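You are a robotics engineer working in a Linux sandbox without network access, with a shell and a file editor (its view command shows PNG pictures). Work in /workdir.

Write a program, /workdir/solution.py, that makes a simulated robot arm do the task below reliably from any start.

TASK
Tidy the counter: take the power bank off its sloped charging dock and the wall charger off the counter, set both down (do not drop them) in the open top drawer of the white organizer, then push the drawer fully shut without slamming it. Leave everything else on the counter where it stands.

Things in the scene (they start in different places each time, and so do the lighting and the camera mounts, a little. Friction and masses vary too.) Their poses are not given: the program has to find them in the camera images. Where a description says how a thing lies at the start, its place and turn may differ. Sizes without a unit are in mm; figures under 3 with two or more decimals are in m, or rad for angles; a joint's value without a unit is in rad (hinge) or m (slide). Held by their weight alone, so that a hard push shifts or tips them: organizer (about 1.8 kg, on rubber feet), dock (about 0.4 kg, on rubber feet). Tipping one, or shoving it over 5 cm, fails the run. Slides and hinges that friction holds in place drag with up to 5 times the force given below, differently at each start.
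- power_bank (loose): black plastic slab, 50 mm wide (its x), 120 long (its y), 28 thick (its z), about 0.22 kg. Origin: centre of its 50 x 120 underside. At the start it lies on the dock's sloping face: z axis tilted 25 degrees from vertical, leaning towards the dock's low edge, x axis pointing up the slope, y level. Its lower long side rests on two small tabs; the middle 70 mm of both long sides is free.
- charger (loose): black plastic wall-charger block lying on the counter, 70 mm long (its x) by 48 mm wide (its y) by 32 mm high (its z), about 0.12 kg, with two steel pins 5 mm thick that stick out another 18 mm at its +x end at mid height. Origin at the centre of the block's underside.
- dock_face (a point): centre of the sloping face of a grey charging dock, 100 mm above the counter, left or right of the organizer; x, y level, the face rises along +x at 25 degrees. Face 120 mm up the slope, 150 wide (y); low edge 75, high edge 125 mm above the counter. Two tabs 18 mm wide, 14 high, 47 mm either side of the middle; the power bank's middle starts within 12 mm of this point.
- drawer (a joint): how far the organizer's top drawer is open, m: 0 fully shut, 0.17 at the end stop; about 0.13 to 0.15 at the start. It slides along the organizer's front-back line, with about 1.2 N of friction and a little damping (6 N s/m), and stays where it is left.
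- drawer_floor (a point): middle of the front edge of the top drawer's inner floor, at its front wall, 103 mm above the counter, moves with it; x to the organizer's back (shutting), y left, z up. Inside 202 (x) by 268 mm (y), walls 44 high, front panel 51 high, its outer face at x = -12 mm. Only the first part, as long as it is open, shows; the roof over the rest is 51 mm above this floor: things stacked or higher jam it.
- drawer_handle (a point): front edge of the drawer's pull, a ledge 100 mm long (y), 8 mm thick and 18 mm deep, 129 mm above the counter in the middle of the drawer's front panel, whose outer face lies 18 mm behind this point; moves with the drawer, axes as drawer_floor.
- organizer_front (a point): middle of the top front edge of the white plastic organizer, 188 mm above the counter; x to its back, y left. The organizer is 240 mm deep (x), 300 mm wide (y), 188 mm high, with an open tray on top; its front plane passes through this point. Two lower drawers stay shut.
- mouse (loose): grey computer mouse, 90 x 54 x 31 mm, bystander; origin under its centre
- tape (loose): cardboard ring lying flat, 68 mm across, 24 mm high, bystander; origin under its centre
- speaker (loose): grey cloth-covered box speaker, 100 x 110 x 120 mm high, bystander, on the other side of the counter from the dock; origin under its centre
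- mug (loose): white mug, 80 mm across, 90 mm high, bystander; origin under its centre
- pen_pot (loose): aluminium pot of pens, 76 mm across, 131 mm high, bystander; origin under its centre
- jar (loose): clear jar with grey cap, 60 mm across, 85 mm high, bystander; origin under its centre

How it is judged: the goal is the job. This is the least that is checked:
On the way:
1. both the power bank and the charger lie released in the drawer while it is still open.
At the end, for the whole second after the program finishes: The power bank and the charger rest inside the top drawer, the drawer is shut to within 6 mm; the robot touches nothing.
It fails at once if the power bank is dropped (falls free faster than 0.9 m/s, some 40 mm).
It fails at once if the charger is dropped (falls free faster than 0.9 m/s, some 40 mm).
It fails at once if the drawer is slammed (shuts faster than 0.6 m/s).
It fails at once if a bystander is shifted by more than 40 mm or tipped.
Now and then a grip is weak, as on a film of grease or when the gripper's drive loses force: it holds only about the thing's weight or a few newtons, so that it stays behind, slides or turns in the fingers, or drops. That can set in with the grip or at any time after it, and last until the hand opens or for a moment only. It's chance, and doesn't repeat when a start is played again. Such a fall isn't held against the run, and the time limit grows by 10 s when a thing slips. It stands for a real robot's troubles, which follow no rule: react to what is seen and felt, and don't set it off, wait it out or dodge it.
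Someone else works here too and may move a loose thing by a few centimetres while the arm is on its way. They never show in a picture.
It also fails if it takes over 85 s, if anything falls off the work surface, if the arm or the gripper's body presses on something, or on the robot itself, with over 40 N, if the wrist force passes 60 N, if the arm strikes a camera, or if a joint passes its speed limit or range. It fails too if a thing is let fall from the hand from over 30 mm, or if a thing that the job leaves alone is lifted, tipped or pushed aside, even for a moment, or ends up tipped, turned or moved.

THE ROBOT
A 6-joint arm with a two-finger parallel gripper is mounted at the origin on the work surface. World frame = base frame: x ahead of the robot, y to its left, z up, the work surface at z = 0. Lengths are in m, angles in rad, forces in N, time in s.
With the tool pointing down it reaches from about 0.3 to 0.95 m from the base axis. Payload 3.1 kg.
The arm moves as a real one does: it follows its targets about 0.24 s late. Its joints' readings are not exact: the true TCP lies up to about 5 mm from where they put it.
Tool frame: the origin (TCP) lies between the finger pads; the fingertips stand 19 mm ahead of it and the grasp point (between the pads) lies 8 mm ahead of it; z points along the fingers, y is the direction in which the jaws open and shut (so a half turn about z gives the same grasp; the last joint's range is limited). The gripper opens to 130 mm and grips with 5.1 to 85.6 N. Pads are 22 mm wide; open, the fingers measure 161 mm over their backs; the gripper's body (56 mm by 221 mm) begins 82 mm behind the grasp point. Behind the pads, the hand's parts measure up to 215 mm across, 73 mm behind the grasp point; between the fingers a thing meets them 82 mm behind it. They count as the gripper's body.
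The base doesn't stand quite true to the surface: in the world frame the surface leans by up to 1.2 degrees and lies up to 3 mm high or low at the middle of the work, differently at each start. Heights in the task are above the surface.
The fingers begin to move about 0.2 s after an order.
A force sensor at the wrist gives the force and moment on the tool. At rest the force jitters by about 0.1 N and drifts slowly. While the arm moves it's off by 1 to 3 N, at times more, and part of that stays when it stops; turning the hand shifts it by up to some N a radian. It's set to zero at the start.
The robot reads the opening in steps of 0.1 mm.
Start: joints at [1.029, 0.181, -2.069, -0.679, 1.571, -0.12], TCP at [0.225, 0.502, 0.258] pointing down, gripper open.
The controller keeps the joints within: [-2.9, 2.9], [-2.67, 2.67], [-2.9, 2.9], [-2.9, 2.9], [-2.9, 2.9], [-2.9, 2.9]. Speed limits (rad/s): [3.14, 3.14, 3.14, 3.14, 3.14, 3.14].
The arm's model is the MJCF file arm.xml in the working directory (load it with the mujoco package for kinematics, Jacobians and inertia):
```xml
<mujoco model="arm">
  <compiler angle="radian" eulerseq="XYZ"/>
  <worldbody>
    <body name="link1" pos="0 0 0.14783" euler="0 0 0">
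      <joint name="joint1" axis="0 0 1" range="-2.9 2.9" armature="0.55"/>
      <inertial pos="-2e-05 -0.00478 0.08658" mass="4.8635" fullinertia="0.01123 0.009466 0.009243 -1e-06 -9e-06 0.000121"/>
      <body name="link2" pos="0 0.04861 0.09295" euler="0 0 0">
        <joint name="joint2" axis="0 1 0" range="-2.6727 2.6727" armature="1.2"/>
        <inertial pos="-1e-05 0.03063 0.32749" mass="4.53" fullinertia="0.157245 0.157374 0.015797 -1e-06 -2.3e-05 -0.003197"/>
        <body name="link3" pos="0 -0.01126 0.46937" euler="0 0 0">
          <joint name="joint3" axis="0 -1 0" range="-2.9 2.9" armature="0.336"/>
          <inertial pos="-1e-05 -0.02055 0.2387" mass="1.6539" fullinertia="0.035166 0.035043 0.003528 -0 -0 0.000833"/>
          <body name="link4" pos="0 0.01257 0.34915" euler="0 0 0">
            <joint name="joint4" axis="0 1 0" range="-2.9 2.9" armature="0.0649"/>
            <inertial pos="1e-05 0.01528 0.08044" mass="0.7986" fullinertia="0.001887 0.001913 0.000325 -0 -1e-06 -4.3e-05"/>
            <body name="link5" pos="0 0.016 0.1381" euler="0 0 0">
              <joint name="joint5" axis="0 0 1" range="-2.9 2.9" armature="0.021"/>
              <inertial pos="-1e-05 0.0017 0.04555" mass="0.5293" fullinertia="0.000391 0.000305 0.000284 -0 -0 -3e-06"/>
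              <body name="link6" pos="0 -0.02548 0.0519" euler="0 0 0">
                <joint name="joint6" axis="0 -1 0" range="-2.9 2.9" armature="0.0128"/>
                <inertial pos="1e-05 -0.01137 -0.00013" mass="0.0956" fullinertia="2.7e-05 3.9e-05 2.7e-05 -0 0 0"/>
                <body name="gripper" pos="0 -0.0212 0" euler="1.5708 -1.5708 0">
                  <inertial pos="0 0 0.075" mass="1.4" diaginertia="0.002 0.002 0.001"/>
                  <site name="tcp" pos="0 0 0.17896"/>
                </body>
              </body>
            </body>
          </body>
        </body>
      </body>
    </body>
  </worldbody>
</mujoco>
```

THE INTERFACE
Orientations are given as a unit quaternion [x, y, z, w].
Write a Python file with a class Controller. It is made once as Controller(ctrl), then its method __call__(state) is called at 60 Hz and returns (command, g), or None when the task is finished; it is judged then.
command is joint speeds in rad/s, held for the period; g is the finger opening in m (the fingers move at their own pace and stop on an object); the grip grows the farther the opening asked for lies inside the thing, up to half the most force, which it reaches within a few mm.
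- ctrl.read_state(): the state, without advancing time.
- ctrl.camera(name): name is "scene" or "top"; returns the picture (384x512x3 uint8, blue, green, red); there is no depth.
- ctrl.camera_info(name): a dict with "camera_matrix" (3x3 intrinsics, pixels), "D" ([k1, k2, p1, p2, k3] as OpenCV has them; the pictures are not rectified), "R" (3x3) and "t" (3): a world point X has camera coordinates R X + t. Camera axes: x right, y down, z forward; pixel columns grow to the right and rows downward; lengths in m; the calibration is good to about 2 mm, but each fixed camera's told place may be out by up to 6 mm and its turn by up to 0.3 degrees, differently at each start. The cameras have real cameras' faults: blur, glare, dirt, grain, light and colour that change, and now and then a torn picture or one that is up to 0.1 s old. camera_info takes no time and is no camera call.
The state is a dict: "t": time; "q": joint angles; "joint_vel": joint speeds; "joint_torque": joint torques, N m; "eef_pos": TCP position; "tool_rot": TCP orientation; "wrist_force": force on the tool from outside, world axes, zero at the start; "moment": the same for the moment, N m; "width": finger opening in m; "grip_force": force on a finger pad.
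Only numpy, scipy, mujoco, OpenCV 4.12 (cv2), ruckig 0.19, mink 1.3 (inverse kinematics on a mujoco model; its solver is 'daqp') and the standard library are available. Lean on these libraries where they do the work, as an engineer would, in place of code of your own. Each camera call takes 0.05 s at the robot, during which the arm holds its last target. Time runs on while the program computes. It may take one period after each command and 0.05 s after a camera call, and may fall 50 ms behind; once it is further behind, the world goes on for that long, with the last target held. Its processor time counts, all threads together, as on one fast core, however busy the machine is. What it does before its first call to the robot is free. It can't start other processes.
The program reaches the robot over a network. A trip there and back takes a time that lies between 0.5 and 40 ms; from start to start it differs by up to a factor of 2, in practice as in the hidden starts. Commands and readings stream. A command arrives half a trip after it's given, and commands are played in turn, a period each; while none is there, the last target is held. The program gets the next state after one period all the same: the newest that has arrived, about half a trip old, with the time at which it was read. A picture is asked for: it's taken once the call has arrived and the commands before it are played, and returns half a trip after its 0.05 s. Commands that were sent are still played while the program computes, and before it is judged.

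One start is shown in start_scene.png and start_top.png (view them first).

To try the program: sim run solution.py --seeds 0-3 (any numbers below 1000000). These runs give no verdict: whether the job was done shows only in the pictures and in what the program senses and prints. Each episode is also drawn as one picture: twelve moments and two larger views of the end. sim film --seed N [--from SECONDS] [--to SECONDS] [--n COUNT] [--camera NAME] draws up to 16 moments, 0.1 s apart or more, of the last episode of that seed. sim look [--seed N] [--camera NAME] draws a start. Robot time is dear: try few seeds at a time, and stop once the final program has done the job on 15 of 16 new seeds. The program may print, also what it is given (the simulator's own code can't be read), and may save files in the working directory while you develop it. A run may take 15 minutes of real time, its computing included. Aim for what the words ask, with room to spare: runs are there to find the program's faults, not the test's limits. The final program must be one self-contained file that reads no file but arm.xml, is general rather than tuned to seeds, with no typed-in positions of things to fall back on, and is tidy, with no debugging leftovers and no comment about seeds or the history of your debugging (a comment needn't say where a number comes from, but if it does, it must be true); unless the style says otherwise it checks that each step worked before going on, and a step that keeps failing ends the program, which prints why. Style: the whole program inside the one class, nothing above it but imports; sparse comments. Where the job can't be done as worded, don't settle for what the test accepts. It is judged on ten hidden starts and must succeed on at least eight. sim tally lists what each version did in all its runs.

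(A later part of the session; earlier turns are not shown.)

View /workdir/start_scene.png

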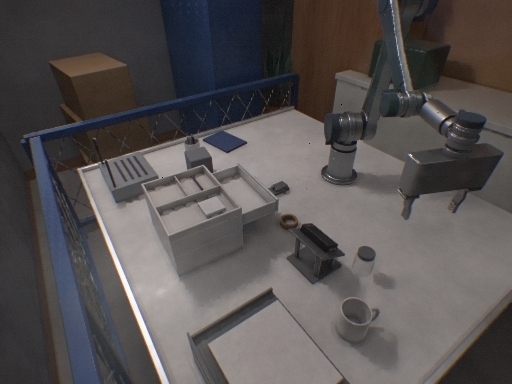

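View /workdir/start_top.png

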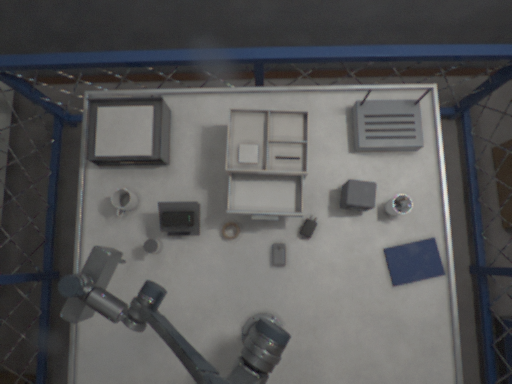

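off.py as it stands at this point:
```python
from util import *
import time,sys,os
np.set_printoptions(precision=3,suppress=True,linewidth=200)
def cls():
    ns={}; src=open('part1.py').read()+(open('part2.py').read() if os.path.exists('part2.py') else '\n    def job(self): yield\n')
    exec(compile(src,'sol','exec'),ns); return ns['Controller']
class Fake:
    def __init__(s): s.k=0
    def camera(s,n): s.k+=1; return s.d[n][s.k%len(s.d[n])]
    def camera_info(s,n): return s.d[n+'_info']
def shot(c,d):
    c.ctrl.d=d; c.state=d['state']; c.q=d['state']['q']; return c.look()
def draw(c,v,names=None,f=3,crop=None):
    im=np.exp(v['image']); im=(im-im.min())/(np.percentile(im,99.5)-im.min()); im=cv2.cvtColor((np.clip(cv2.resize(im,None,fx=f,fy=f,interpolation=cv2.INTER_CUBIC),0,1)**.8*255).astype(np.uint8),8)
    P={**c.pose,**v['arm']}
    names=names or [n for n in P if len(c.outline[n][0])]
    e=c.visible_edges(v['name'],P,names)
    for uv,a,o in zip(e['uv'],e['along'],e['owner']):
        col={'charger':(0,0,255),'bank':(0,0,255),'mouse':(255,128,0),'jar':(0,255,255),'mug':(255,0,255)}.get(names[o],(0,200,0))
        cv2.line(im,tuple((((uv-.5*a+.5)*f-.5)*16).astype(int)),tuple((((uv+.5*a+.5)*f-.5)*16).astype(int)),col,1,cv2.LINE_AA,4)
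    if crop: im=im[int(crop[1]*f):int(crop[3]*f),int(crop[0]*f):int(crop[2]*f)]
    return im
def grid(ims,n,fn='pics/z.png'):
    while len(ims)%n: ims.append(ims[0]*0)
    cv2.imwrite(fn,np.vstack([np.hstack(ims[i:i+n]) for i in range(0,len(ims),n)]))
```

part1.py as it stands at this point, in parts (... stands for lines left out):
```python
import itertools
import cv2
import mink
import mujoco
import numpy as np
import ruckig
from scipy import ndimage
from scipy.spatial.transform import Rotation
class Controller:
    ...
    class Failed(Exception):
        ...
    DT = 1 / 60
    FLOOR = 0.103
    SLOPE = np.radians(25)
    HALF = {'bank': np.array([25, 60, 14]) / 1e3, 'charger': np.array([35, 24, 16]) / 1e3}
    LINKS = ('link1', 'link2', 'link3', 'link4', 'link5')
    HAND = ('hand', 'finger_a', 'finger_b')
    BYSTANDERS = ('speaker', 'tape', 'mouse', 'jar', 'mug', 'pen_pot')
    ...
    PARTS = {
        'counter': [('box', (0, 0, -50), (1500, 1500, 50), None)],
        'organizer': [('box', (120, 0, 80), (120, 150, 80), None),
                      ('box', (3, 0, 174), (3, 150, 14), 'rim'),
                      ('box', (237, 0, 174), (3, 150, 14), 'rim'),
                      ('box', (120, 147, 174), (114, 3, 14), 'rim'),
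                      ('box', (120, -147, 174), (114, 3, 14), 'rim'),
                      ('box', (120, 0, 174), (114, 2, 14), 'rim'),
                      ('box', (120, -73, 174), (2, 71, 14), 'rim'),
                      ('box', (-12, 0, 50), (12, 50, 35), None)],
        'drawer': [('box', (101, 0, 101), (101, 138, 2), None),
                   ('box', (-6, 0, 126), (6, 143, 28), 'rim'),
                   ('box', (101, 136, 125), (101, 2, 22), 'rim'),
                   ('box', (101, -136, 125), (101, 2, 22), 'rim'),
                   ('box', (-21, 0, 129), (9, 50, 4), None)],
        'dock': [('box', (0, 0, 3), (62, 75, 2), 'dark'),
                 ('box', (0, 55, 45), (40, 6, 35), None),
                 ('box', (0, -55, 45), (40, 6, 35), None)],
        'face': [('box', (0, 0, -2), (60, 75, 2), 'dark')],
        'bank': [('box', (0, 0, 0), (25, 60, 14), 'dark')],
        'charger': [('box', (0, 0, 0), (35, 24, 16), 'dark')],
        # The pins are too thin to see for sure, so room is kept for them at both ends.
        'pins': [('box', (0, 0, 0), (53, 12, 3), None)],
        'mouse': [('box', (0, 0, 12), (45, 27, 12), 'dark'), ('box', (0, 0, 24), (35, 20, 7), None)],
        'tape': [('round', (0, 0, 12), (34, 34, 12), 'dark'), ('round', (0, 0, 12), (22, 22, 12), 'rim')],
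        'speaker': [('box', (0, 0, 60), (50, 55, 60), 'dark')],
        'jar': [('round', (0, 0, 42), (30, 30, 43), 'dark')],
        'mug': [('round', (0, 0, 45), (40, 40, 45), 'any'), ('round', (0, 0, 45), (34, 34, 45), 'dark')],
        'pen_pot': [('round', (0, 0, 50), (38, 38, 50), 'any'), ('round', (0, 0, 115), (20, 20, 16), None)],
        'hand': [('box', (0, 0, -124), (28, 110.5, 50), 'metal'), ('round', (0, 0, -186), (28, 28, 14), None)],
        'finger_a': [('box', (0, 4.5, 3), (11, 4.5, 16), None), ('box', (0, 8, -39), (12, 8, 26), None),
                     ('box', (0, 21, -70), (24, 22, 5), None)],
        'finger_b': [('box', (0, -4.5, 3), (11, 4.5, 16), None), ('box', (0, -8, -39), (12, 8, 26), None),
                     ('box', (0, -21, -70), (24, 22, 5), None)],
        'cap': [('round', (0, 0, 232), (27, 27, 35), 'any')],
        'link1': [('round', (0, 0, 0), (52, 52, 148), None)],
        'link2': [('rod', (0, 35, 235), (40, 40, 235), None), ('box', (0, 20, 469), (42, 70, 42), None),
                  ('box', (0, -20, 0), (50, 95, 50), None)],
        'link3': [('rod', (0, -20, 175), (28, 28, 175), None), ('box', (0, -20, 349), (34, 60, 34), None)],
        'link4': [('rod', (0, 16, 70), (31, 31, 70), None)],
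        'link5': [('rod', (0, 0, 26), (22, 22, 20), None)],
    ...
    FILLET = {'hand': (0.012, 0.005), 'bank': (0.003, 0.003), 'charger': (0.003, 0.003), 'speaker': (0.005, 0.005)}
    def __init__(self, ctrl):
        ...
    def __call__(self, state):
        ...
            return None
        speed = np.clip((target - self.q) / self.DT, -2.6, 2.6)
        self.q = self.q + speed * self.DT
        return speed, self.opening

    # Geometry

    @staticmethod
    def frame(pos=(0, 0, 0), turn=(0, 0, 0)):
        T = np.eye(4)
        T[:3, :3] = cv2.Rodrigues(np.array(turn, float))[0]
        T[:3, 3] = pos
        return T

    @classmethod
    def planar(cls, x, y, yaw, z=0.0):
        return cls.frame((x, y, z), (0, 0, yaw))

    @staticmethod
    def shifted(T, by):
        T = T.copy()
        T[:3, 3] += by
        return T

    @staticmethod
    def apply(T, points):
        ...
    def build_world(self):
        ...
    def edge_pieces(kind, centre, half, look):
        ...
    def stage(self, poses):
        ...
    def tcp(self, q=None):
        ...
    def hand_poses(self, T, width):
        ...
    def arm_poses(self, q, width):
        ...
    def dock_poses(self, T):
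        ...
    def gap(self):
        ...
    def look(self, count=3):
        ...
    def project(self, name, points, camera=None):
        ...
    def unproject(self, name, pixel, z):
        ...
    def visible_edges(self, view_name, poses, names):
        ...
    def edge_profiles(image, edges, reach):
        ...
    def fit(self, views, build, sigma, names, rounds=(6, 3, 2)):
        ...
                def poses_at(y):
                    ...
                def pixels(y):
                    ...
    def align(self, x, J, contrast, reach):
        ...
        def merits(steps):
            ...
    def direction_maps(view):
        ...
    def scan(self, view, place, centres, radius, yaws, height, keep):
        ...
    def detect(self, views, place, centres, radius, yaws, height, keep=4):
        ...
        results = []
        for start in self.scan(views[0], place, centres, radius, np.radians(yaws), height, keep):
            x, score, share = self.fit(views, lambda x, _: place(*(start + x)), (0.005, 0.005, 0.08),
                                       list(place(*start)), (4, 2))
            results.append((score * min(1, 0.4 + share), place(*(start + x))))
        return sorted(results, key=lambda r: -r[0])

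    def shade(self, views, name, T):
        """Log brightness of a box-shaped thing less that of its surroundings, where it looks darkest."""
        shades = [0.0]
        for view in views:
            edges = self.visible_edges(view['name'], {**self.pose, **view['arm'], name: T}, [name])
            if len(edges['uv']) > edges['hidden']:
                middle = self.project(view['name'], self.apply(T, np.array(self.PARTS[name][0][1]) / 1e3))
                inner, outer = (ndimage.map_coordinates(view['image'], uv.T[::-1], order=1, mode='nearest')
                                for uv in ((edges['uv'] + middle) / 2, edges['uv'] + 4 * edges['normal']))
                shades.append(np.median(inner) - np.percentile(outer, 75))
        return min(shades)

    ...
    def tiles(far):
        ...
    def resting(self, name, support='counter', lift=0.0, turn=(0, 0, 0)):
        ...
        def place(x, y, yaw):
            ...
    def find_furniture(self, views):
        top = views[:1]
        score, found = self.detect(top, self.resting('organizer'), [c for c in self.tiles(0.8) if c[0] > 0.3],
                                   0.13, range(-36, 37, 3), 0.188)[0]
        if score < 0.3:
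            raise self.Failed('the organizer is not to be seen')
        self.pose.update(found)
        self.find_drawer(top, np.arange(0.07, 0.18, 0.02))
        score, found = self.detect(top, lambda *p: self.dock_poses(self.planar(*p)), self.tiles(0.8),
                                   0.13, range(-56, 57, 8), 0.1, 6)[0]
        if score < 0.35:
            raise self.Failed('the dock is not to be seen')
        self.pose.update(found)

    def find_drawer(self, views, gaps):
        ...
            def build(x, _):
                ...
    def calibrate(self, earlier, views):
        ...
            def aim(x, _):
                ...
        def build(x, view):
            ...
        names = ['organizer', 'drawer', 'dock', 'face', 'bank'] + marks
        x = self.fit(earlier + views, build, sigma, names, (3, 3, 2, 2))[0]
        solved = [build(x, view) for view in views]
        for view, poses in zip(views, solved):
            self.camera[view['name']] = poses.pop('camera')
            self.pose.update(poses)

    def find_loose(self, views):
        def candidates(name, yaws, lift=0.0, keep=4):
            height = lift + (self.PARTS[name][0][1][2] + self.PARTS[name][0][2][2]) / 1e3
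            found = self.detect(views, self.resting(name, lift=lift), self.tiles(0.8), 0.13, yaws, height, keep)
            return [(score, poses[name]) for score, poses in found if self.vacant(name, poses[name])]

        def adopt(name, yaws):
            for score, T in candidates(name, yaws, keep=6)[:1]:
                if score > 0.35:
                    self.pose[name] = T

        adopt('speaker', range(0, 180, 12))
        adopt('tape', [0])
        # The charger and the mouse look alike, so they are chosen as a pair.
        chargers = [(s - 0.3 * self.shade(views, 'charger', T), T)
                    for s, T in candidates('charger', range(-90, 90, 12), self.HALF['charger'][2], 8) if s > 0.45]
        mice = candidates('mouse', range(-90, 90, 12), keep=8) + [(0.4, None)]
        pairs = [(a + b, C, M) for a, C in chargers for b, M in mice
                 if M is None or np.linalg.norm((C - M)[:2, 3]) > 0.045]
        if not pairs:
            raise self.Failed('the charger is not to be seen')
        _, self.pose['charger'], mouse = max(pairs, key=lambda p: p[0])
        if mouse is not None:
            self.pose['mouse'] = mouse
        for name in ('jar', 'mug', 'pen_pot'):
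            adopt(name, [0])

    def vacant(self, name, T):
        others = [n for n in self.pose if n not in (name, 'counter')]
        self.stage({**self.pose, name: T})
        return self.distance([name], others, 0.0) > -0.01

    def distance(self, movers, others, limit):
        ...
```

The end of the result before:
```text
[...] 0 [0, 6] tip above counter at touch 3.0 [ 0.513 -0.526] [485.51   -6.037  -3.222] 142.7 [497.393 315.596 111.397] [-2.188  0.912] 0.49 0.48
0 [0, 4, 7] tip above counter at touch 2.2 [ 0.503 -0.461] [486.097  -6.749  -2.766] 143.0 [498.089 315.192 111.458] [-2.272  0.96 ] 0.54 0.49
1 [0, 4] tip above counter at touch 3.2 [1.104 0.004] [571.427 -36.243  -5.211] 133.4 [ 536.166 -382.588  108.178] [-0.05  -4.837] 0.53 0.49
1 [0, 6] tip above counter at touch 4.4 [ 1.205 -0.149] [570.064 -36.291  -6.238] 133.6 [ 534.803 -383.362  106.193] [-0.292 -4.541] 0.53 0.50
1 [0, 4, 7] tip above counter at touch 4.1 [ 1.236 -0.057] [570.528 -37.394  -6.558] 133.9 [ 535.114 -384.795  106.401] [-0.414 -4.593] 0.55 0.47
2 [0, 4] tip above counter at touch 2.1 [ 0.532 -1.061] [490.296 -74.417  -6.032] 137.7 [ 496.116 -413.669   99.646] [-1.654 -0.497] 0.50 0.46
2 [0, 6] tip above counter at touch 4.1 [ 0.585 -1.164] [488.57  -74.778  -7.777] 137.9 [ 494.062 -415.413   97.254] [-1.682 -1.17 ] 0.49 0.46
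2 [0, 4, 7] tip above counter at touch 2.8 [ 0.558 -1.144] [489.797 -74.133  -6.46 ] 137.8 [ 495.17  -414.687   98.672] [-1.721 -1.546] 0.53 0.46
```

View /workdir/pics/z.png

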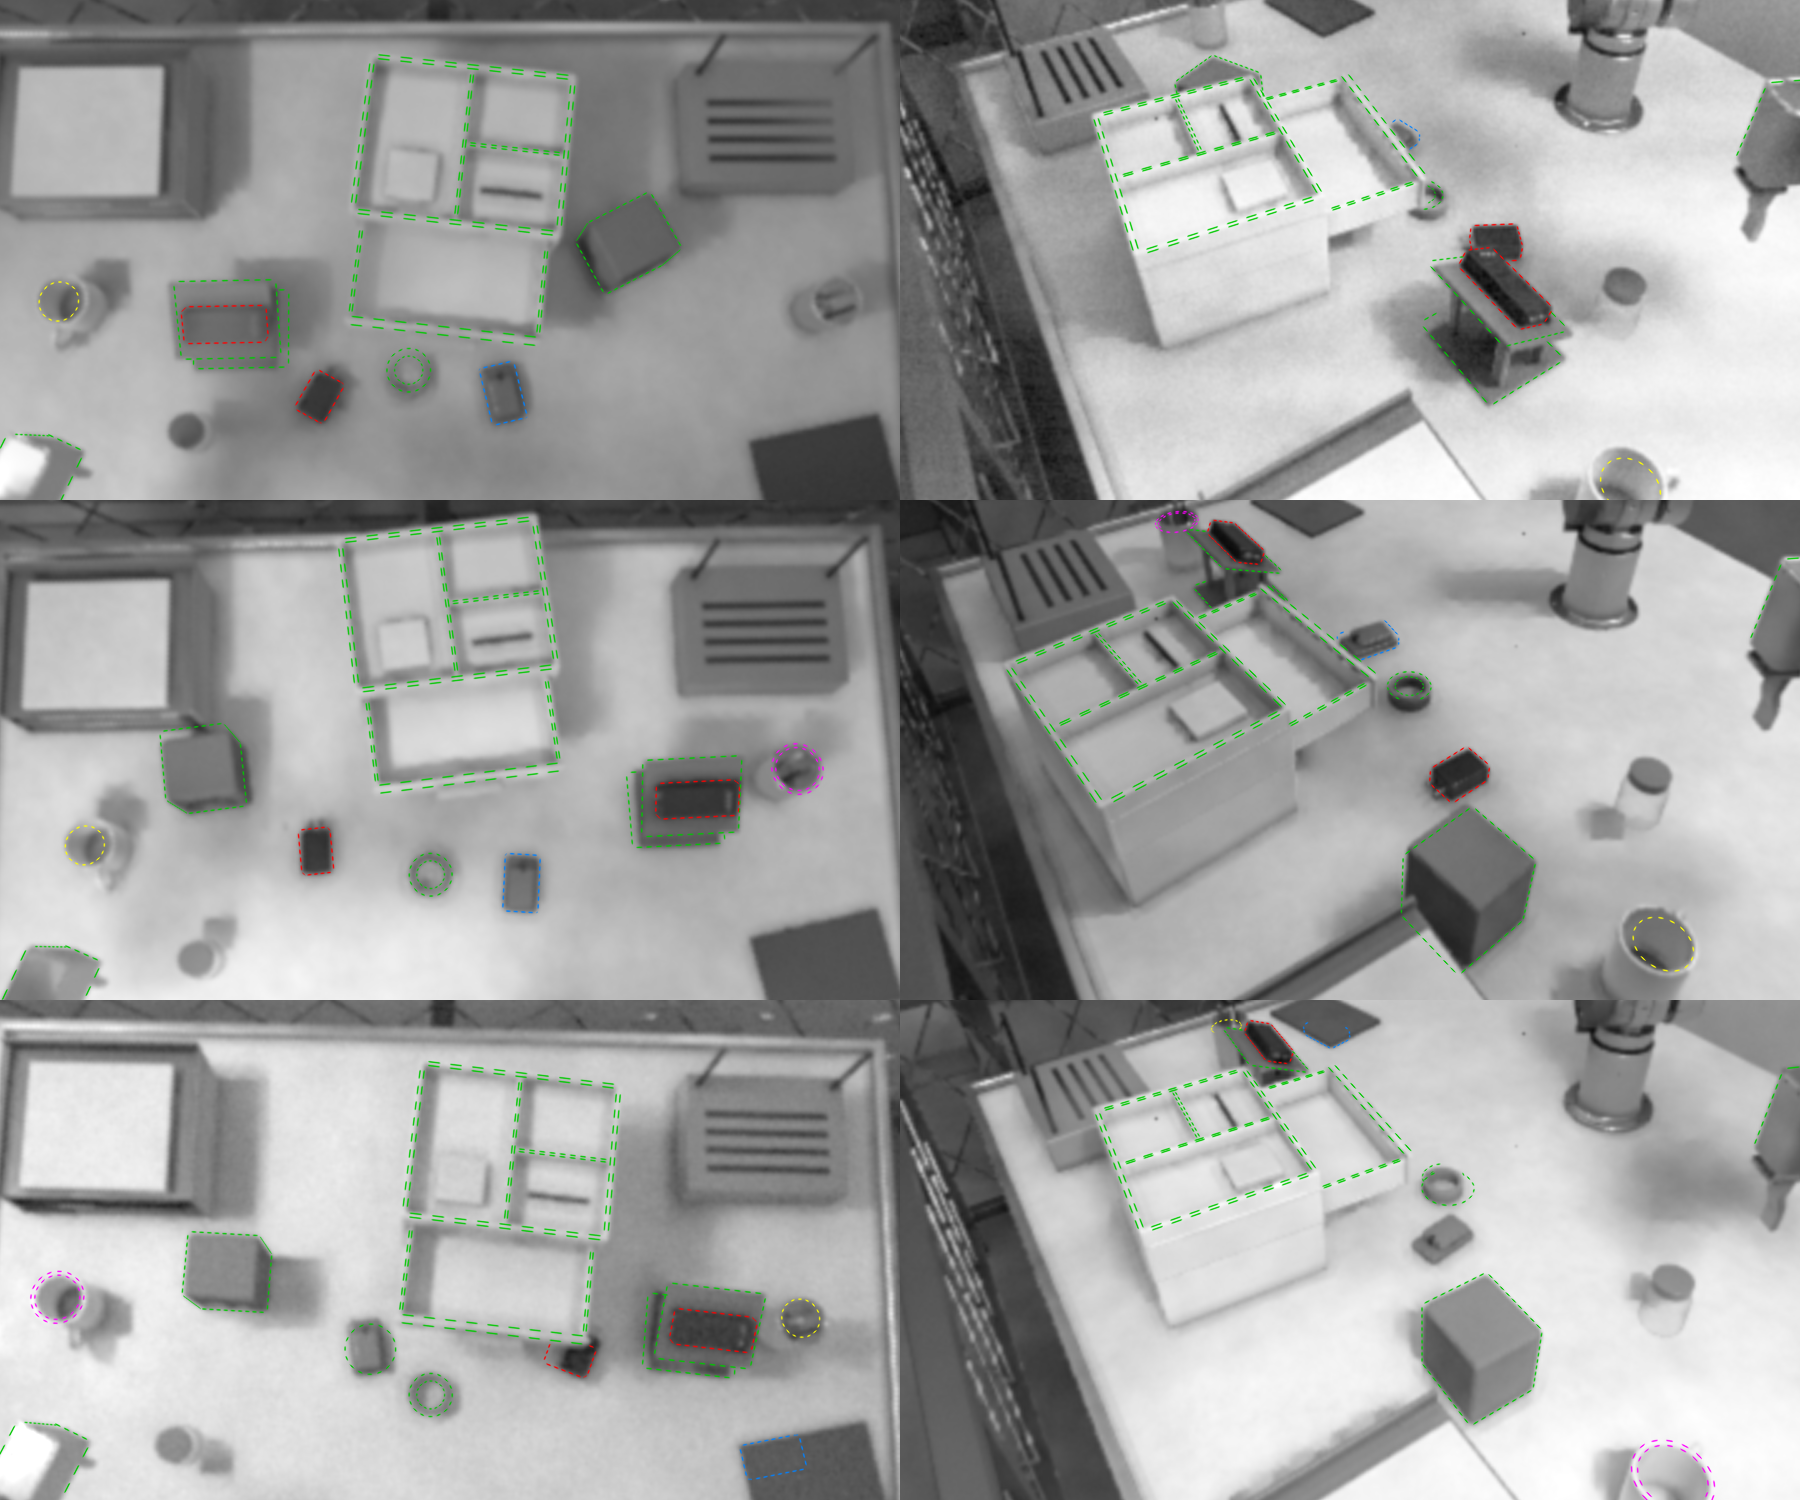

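```bash
cd /workdir; python - <<'E'
s=open('part1.py').read()
a=s.index("    @staticmethod\n    def direction_maps"); b=s.index("    def shade(")
s=s[:a]+'''    def direction_maps(self, view, hiding):
        """For 24 directions, how clearly (0 to 100) the picture brightens that way; hidden areas count 35."""
        if 'maps' not in view:
            gy, gx = np.gradient(view['image'])
            size = np.hypot(gx, gy) + np.float32(1e-6)
            clear = 100 * size / np.hypot(size, np.float32(0.04)) * size / cv2.dilate(size, np.ones((3, 3)))
            view['maps'] = np.zeros((24, *size.shape), np.uint8)
            for k, a in enumerate(np.arange(24, dtype=np.float32) * np.float32(np.pi / 12)):
                match = np.square(np.maximum((gx * np.cos(a) + gy * np.sin(a)) / size, 0))
                view['maps'][k] = clear * match * match * match
        mask = np.zeros(view['image'].shape, np.uint8)
        for name, T in {**view['arm'], **{n: self.pose[n] for n in hiding}}.items():
            for _, centre, half, _ in self.PARTS[name]:
                corners = self.project('top', self.apply(T, (self.CORNERS * half + centre) / 1e3))
                cv2.fillConvexPoly(mask, cv2.convexHull(np.rint(corners).astype(np.int32)), 1)
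        return np.pad(np.where(mask, np.uint8(35), view['maps']), ((0, 0), (200, 200), (200, 200)))

    def scan(self, view, place, centres, radius, yaws, height, keep, hiding):
        """Slides the outline of place(x, y, yaw) over the top picture; returns the best (x, y, yaw)."""
        maps, found = self.direction_maps(view, hiding), []
        for cx, cy in centres:
            origin, rim = self.project('top', [[cx, cy, height], [cx, cy + radius, height]])
            r = int(np.linalg.norm(rim - origin)) + 1
            for yaw in yaws:
                poses = place(cx, cy, yaw)
                edges = self.visible_edges('top', poses, list(poses))
                bins = np.rint(np.arctan2(*edges['normal'].T[::-1]) * 12 / np.pi).astype(int)
                votes = np.zeros((2 * r + 1, 2 * r + 1), np.uint16)
                for (u, v), k, sign in zip(np.rint(edges['uv']).astype(int) + 200, bins, edges['sign']):
                    window = maps[:, v - r:v + r + 1, u - r:u + r + 1]
                    if sign >= 0:
                        votes += window[k % 24]
                    if sign <= 0:
                        votes += window[(k + 12) % 24]
                for _ in range(3):
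                    v, u = divmod(votes.argmax(), 2 * r + 1)
                    found.append((votes[v, u] / (len(bins) + 1), origin + (u - r, v - r), yaw))
                    votes[max(v - 4, 0):v + 5, max(u - 4, 0):u + 5] = 0
        chosen = []
        for _, pixel, yaw in sorted(found, key=lambda f: -f[0]):
            near = [w for p, w in chosen if np.hypot(*(pixel - p)) < 6]
            if len(near) < (2 if len(centres) > 1 else keep) and all(abs(np.sin(yaw - w)) > 0.35 for w in near):
                chosen.append((pixel, yaw))
            if len(chosen) == keep:
                break
        return [np.append(self.unproject('top', pixel, height)[:2], yaw) for pixel, yaw in chosen]

    def detect(self, views, place, centres, radius, yaws, height, keep, hiding=()):
        """Candidates (score, poses) for a thing that place(x, y, yaw) puts in the scene, best first."""
        results = []
        for start in self.scan(views[0], place, centres, radius, np.radians(yaws), height, keep, hiding):
            x, score, share = self.fit(views, lambda x, _: place(*(start + x)), (0.005, 0.005, 0.08),
                                       list(place(*start)), (4, 2))
            results.append((score * min(1, 0.4 + share), place(*(start + x))))
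        return sorted(results, key=lambda r: -r[0])

'''+s[b:]
s=s.replace("0.188)[0]","0.188, 4)[0]").replace("0.1, 6)[0]","0.1, 8, ('organizer', 'drawer'))[0]")
s=s.replace("    LINKS =","    CORNERS = np.array(list(itertools.product((-1, 1), repeat=3)))\n    LINKS =")
s=s.replace("(62, 75, 2)","(60, 65, 2)").replace("(0, 0, 12), (45, 27, 12), 'dark'), ('box', (0, 0, 24), (35, 20, 7)","(0, 0, 9), (45, 27, 9), 'dark'), ('box', (0, 0, 24), (35, 20, 7)").replace("(0, 0, 232), (27, 27, 35)","(0, 0, 230), (28, 28, 35)")
a=s.index("    def find_loose"); b=s.index("    def vacant")
s=s[:a]+'''    def candidates(self, views, name, centres, radius, keep, support='counter', lift=0.0, turn=(0, 0, 0)):
        kind, centre, half, _ = self.PARTS[name][0]
        place = self.resting(name, support, lift, turn)
        height = place(*centres[0], 0)[name][2, 3] + (centre[2] + half[2]) / 1e3
        hiding = [n for n in self.pose if n not in (name, 'counter')] if support == 'counter' else []
        yaws = [0] if kind == 'round' else range(-90, 90, 12)
        found = self.detect(views, place, centres, radius, yaws, height, keep, hiding)
        return [(score, poses[name]) for score, poses in found if self.vacant(name, poses[name])]

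    def find_loose(self, views):
        found = {name: self.candidates(views, name, self.tiles(0.8), 0.13, 10) for name in self.BYSTANDERS}
        found['charger'] = self.candidates(views, 'charger', self.tiles(0.8), 0.13, 14, lift=self.HALF['charger'][2])
        self.dbg = found
        # The charger and the mouse look alike, so they are chosen as a pair.
        chargers = [(s - 0.3 * self.shade(views, 'charger', T), T) for s, T in found.pop('charger') if s > 0.45]
        self.dbg2 = chargers
        pairs = [(a + b, C, M) for a, C in chargers for b, M in found['mouse'] + [(0.4, None)]
                 if M is None or np.linalg.norm((C - M)[:2, 3]) > 0.045]
        if not pairs:
            raise self.Failed('the charger is not to be seen')
        self.pose['charger'] = max(pairs, key=lambda p: p[0])[1]
        for score, name, T in sorted(((s, n, T) for n in found for s, T in found[n]), key=lambda f: -f[0]):
            if score > 0.35 and name not in self.pose and self.vacant(name, T):
                self.pose[name] = T

'''+s[b:]
s=s.replace("self.distance([name], others, 0.0) > -0.01","self.distance([name], others, 0.001) > -0.008")
open('part1.py','w').write(s)
E
cat > t3.py <<'E'
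from off import *
from multiprocessing import Pool
C=cls()
def f(s):
    c=C(Fake()); V=shot(c,load(s)); t=time.process_time()
    try: c.calibrate([],V); t1=time.process_time(); c.find_loose(V)
    except c.Failed as e: print(s,e); return draw(c,V[0],crop=(80,100,440,270),f=1.8),None
    P=c.pose
    print(s,'%.2f %.2f'%(t1-t,time.process_time()-t1),'gap %.0f'%(c.gap()*1e3),(np.linalg.inv(P['face'])@P['bank'])[:2,3].round(4)*1e3,'chg',np.array([a for a,_ in c.dbg2][:4]).round(2),{k:[round(float(a),2) for a,_ in v[:3]] for k,v in c.dbg.items()},flush=True)
    im=draw(c,V[0],crop=(80,100,440,270),f=1.8); cv2.putText(im,str(s),(5,20),0,.7,(0,255,255),2)
    return im,P
a,b=map(int,sys.argv[1:3])
R=Pool(4).map(f,range(a,b)); grid([r[0] for r in R],3); pickle.dump({s:r[1] for s,r in zip(range(a,b),R)},open(f'poses{a}.pkl','wb'))
E
export OMP_NUM_THREADS=1; python t3.py 0 24 | sort -n
```

View /workdir/pics/z.png

```text
0 0.48 0.59 gap 141 [-3.1 -4.5] chg [0.66 0.78] {'speaker': [0.49, 0.27, 0.16], 'tape': [0.27, 0.22, 0.12], 'mouse': [0.72, 0.51, 0.33], 'jar': [0.45, 0.37, 0.35], 'mug': [0.21, 0.18, 0.12], 'pen_pot': [0.35, 0.26, 0.19]}
1 0.46 0.58 gap 133 [-0.3 -3.3] chg [0.95 0.52 0.67 0.64] {'speaker': [0.64, 0.54, 0.34], 'tape': [0.48, 0.2, 0.11], 'mouse': [0.78, 0.65, 0.57], 'jar': [0.45, 0.36, 0.32], 'mug': [0.42, 0.27, 0.16], 'pen_pot': [0.3, 0.2, 0.16]}
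2 0.50 0.61 gap 137 [-1.3 -3. ] chg [0.92 0.9  0.78 0.62] {'speaker': [0.72, 0.49, 0.29], 'tape': [0.41, 0.28, 0.28], 'mouse': [0.7, 0.61, 0.59], 'jar': [0.54, 0.43, 0.41], 'mug': [0.3, 0.27, 0.26], 'pen_pot': [0.33, 0.3, 0.24]}
3 0.47 0.59 gap 126 [ 0.3 10.6] chg [0.91 0.49 0.45] {'speaker': [], 'tape': [0.35, 0.23, 0.19], 'mouse': [0.71, 0.53, 0.52], 'jar': [0.49, 0.38, 0.36], 'mug': [0.21, 0.19, 0.17], 'pen_pot': [0.26, 0.19, 0.17]}
4 0.48 0.60 gap 140 [-2.6 -1.1] chg [0.89 0.78 0.49] {'speaker': [0.7, 0.52, 0.42], 'tape': [0.51, 0.23, 0.17], 'mouse': [0.63, 0.57, 0.42], 'jar': [0.41, 0.36, 0.31], 'mug': [0.29, 0.16, 0.12], 'pen_pot': [0.2, 0.19, 0.18]}
5 0.47 0.58 gap 128 [-1.3 -2.7] chg [1.05 0.75 0.64 0.46] {'speaker': [0.75, 0.5], 'tape': [0.37, 0.2, 0.16], 'mouse': [0.82, 0.57, 0.52], 'jar': [0.47, 0.42, 0.41], 'mug': [0.21, 0.18, 0.18], 'pen_pot': [0.3, 0.22, 0.14]}
6 0.50 0.59 gap 147 [-2.6  6.6] chg [0.92 0.88 0.74 0.53] {'speaker': [0.67, 0.51, 0.16], 'tape': [0.49, 0.22, 0.11], 'mouse': [0.75, 0.6, 0.43], 'jar': [0.41, 0.28, 0.26], 'mug': [0.29, 0.2, 0.15], 'pen_pot': [0.26, 0.25, 0.25]}
7 0.46 0.57 gap 131 [ 0.7 -2.6] chg [0.9  0.72 0.77 0.51] {'speaker': [0.58, 0.29, 0.28], 'tape': [0.56, 0.24, 0.18], 'mouse': [0.73, 0.59, 0.51], 'jar': [0.44, 0.4, 0.37], 'mug': [0.3, 0.27, 0.21], 'pen_pot': [0.37, 0.35, 0.24]}
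8 0.50 0.61 gap 143 [-2.2  0.3] chg [0.94 0.77 0.5  0.48] {'speaker': [0.72, 0.58, 0.33], 'tape': [0.43, 0.22, 0.2], 'mouse': [0.71, 0.68, 0.58], 'jar': [0.41, 0.39, 0.34], 'mug': [0.32, 0.32, 0.2], 'pen_pot': [0.32, 0.24, 0.23]}
9 0.50 0.59 gap 138 [-1.8  5.2] chg [0.93 0.7  0.47] {'speaker': [0.48, 0.33, 0.22], 'tape': [0.55, 0.29, 0.23], 'mouse': [0.7, 0.63, 0.57], 'jar': [0.47, 0.4, 0.36], 'mug': [0.38, 0.33, 0.27], 'pen_pot': [0.29, 0.25, 0.21]}
10 0.48 0.57 gap 137 [0.4 5.7] chg [0.93 0.87 0.76 0.6 ] {'speaker': [0.6, 0.45, 0.35], 'tape': [0.52, 0.2, 0.16], 'mouse': [0.65, 0.63, 0.59], 'jar': [0.47, 0.36, 0.35], 'mug': [0.31, 0.27, 0.21], 'pen_pot': [0.35, 0.24, 0.23]}
11 0.48 0.56 gap 131 [-0.2  6.7] chg [1.07 0.61 0.45] {'speaker': [0.66, 0.43, 0.34], 'tape': [0.39, 0.21, 0.12], 'mouse': [0.72, 0.61, 0.37], 'jar': [0.46, 0.41, 0.39], 'mug': [0.42, 0.27, 0.24], 'pen_pot': [0.26, 0.17, 0.17]}
12 0.47 0.56 gap 131 [-0.4 -4. ] chg [0.91 0.72 0.7  0.59] {'speaker': [0.32, 0.15], 'tape': [0.56, 0.29, 0.28], 'mouse': [0.72, 0.56, 0.5], 'jar': [0.53, 0.44, 0.43], 'mug': [0.45, 0.37, 0.2], 'pen_pot': [0.3, 0.22, 0.19]}
13 0.49 0.57 gap 129 [-1.3 -1.6] chg [0.81 0.77 0.6  0.61] {'speaker': [0.69, 0.51, 0.18], 'tape': [0.46, 0.28, 0.21], 'mouse': [0.81, 0.57, 0.48], 'jar': [0.46, 0.39, 0.34], 'mug': [0.29, 0.29, 0.28], 'pen_pot': [0.36, 0.22, 0.21]}
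14 0.49 0.57 gap 137 [ 1.2 -0.4] chg [0.94 0.68 0.54 0.64] {'speaker': [0.62, 0.5, 0.18], 'tape': [0.34, 0.25, 0.21], 'mouse': [0.76, 0.51, 0.49], 'jar': [0.49, 0.44, 0.36], 'mug': [0.45, 0.26, 0.16], 'pen_pot': [0.35, 0.34, 0.28]}
15 0.47 0.55 gap 135 [-1.5  9.3] chg [0.98 0.61 0.54 0.57] {'speaker': [0.62, 0.52, 0.37], 'tape': [0.46, 0.28, 0.19], 'mouse': [0.82, 0.55, 0.37], 'jar': [0.45, 0.42, 0.42], 'mug': [0.32, 0.16, 0.16], 'pen_pot': [0.29, 0.21, 0.2]}
16 0.49 0.58 gap 137 [-0.7 12.4] chg [0.87 0.62 0.64 0.5 ] {'speaker': [0.38, 0.13], 'tape': [0.41, 0.31, 0.3], 'mouse': [0.69, 0.59, 0.55], 'jar': [0.48, 0.42, 0.4], 'mug': [0.31, 0.31, 0.22], 'pen_pot': [0.24, 0.16]}
17 0.46 0.56 gap 130 [-0.8 -8.4] chg [0.9  0.74 0.48 0.6 ] {'speaker': [0.66, 0.49, 0.22], 'tape': [0.57, 0.31, 0.16], 'mouse': [0.59, 0.55, 0.53], 'jar': [0.51, 0.37, 0.35], 'mug': [0.42, 0.21, 0.16], 'pen_pot': [0.29, 0.25, 0.19]}
18 0.50 0.57 gap 145 [  1.1 -10.6] chg [0.94 0.72 0.64 0.57] {'speaker': [0.63, 0.57, 0.35], 'tape': [0.51, 0.3, 0.14], 'mouse': [0.75, 0.65, 0.58], 'jar': [0.37, 0.37, 0.35], 'mug': [0.36, 0.14, 0.12], 'pen_pot': [0.24, 0.14]}
19 0.48 0.57 gap 131 [-1.1  5.1] chg [0.88 0.64] {'speaker': [0.6, 0.56, 0.33], 'tape': [0.4, 0.34, 0.33], 'mouse': [0.69, 0.58, 0.57], 'jar': [0.46, 0.44, 0.33], 'mug': [0.31, 0.2, 0.19], 'pen_pot': [0.28, 0.24, 0.09]}
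20 the dock is not to be seen
21 0.48 0.56 gap 137 [3.5 6.6] chg [0.91 0.63] {'speaker': [0.63, 0.42], 'tape': [0.42, 0.27, 0.18], 'mouse': [0.78, 0.56, 0.52], 'jar': [0.47, 0.42, 0.4], 'mug': [0.45, 0.32, 0.29], 'pen_pot': [0.35, 0.29, 0.26]}
22 0.49 0.58 gap 133 [-1.5  5.8] chg [0.89 0.55 0.56] {'speaker': [0.62, 0.49, 0.41], 'tape': [0.39, 0.26, 0.25], 'mouse': [0.7, 0.54, 0.44], 'jar': [0.41, 0.33, 0.33], 'mug': [0.21, 0.19, 0.18], 'pen_pot': [0.33, 0.33, 0.23]}
23 0.46 0.56 gap 136 [ 0.9 -3.4] chg [0.89 0.75 0.6  0.62] {'speaker': [0.67, 0.43], 'tape': [0.39, 0.34, 0.28], 'mouse': [0.68, 0.59, 0.52], 'jar': [0.56, 0.48, 0.38], 'mug': [0.34, 0.24, 0.23], 'pen_pot': [0.29, 0.26, 0.24]}
```

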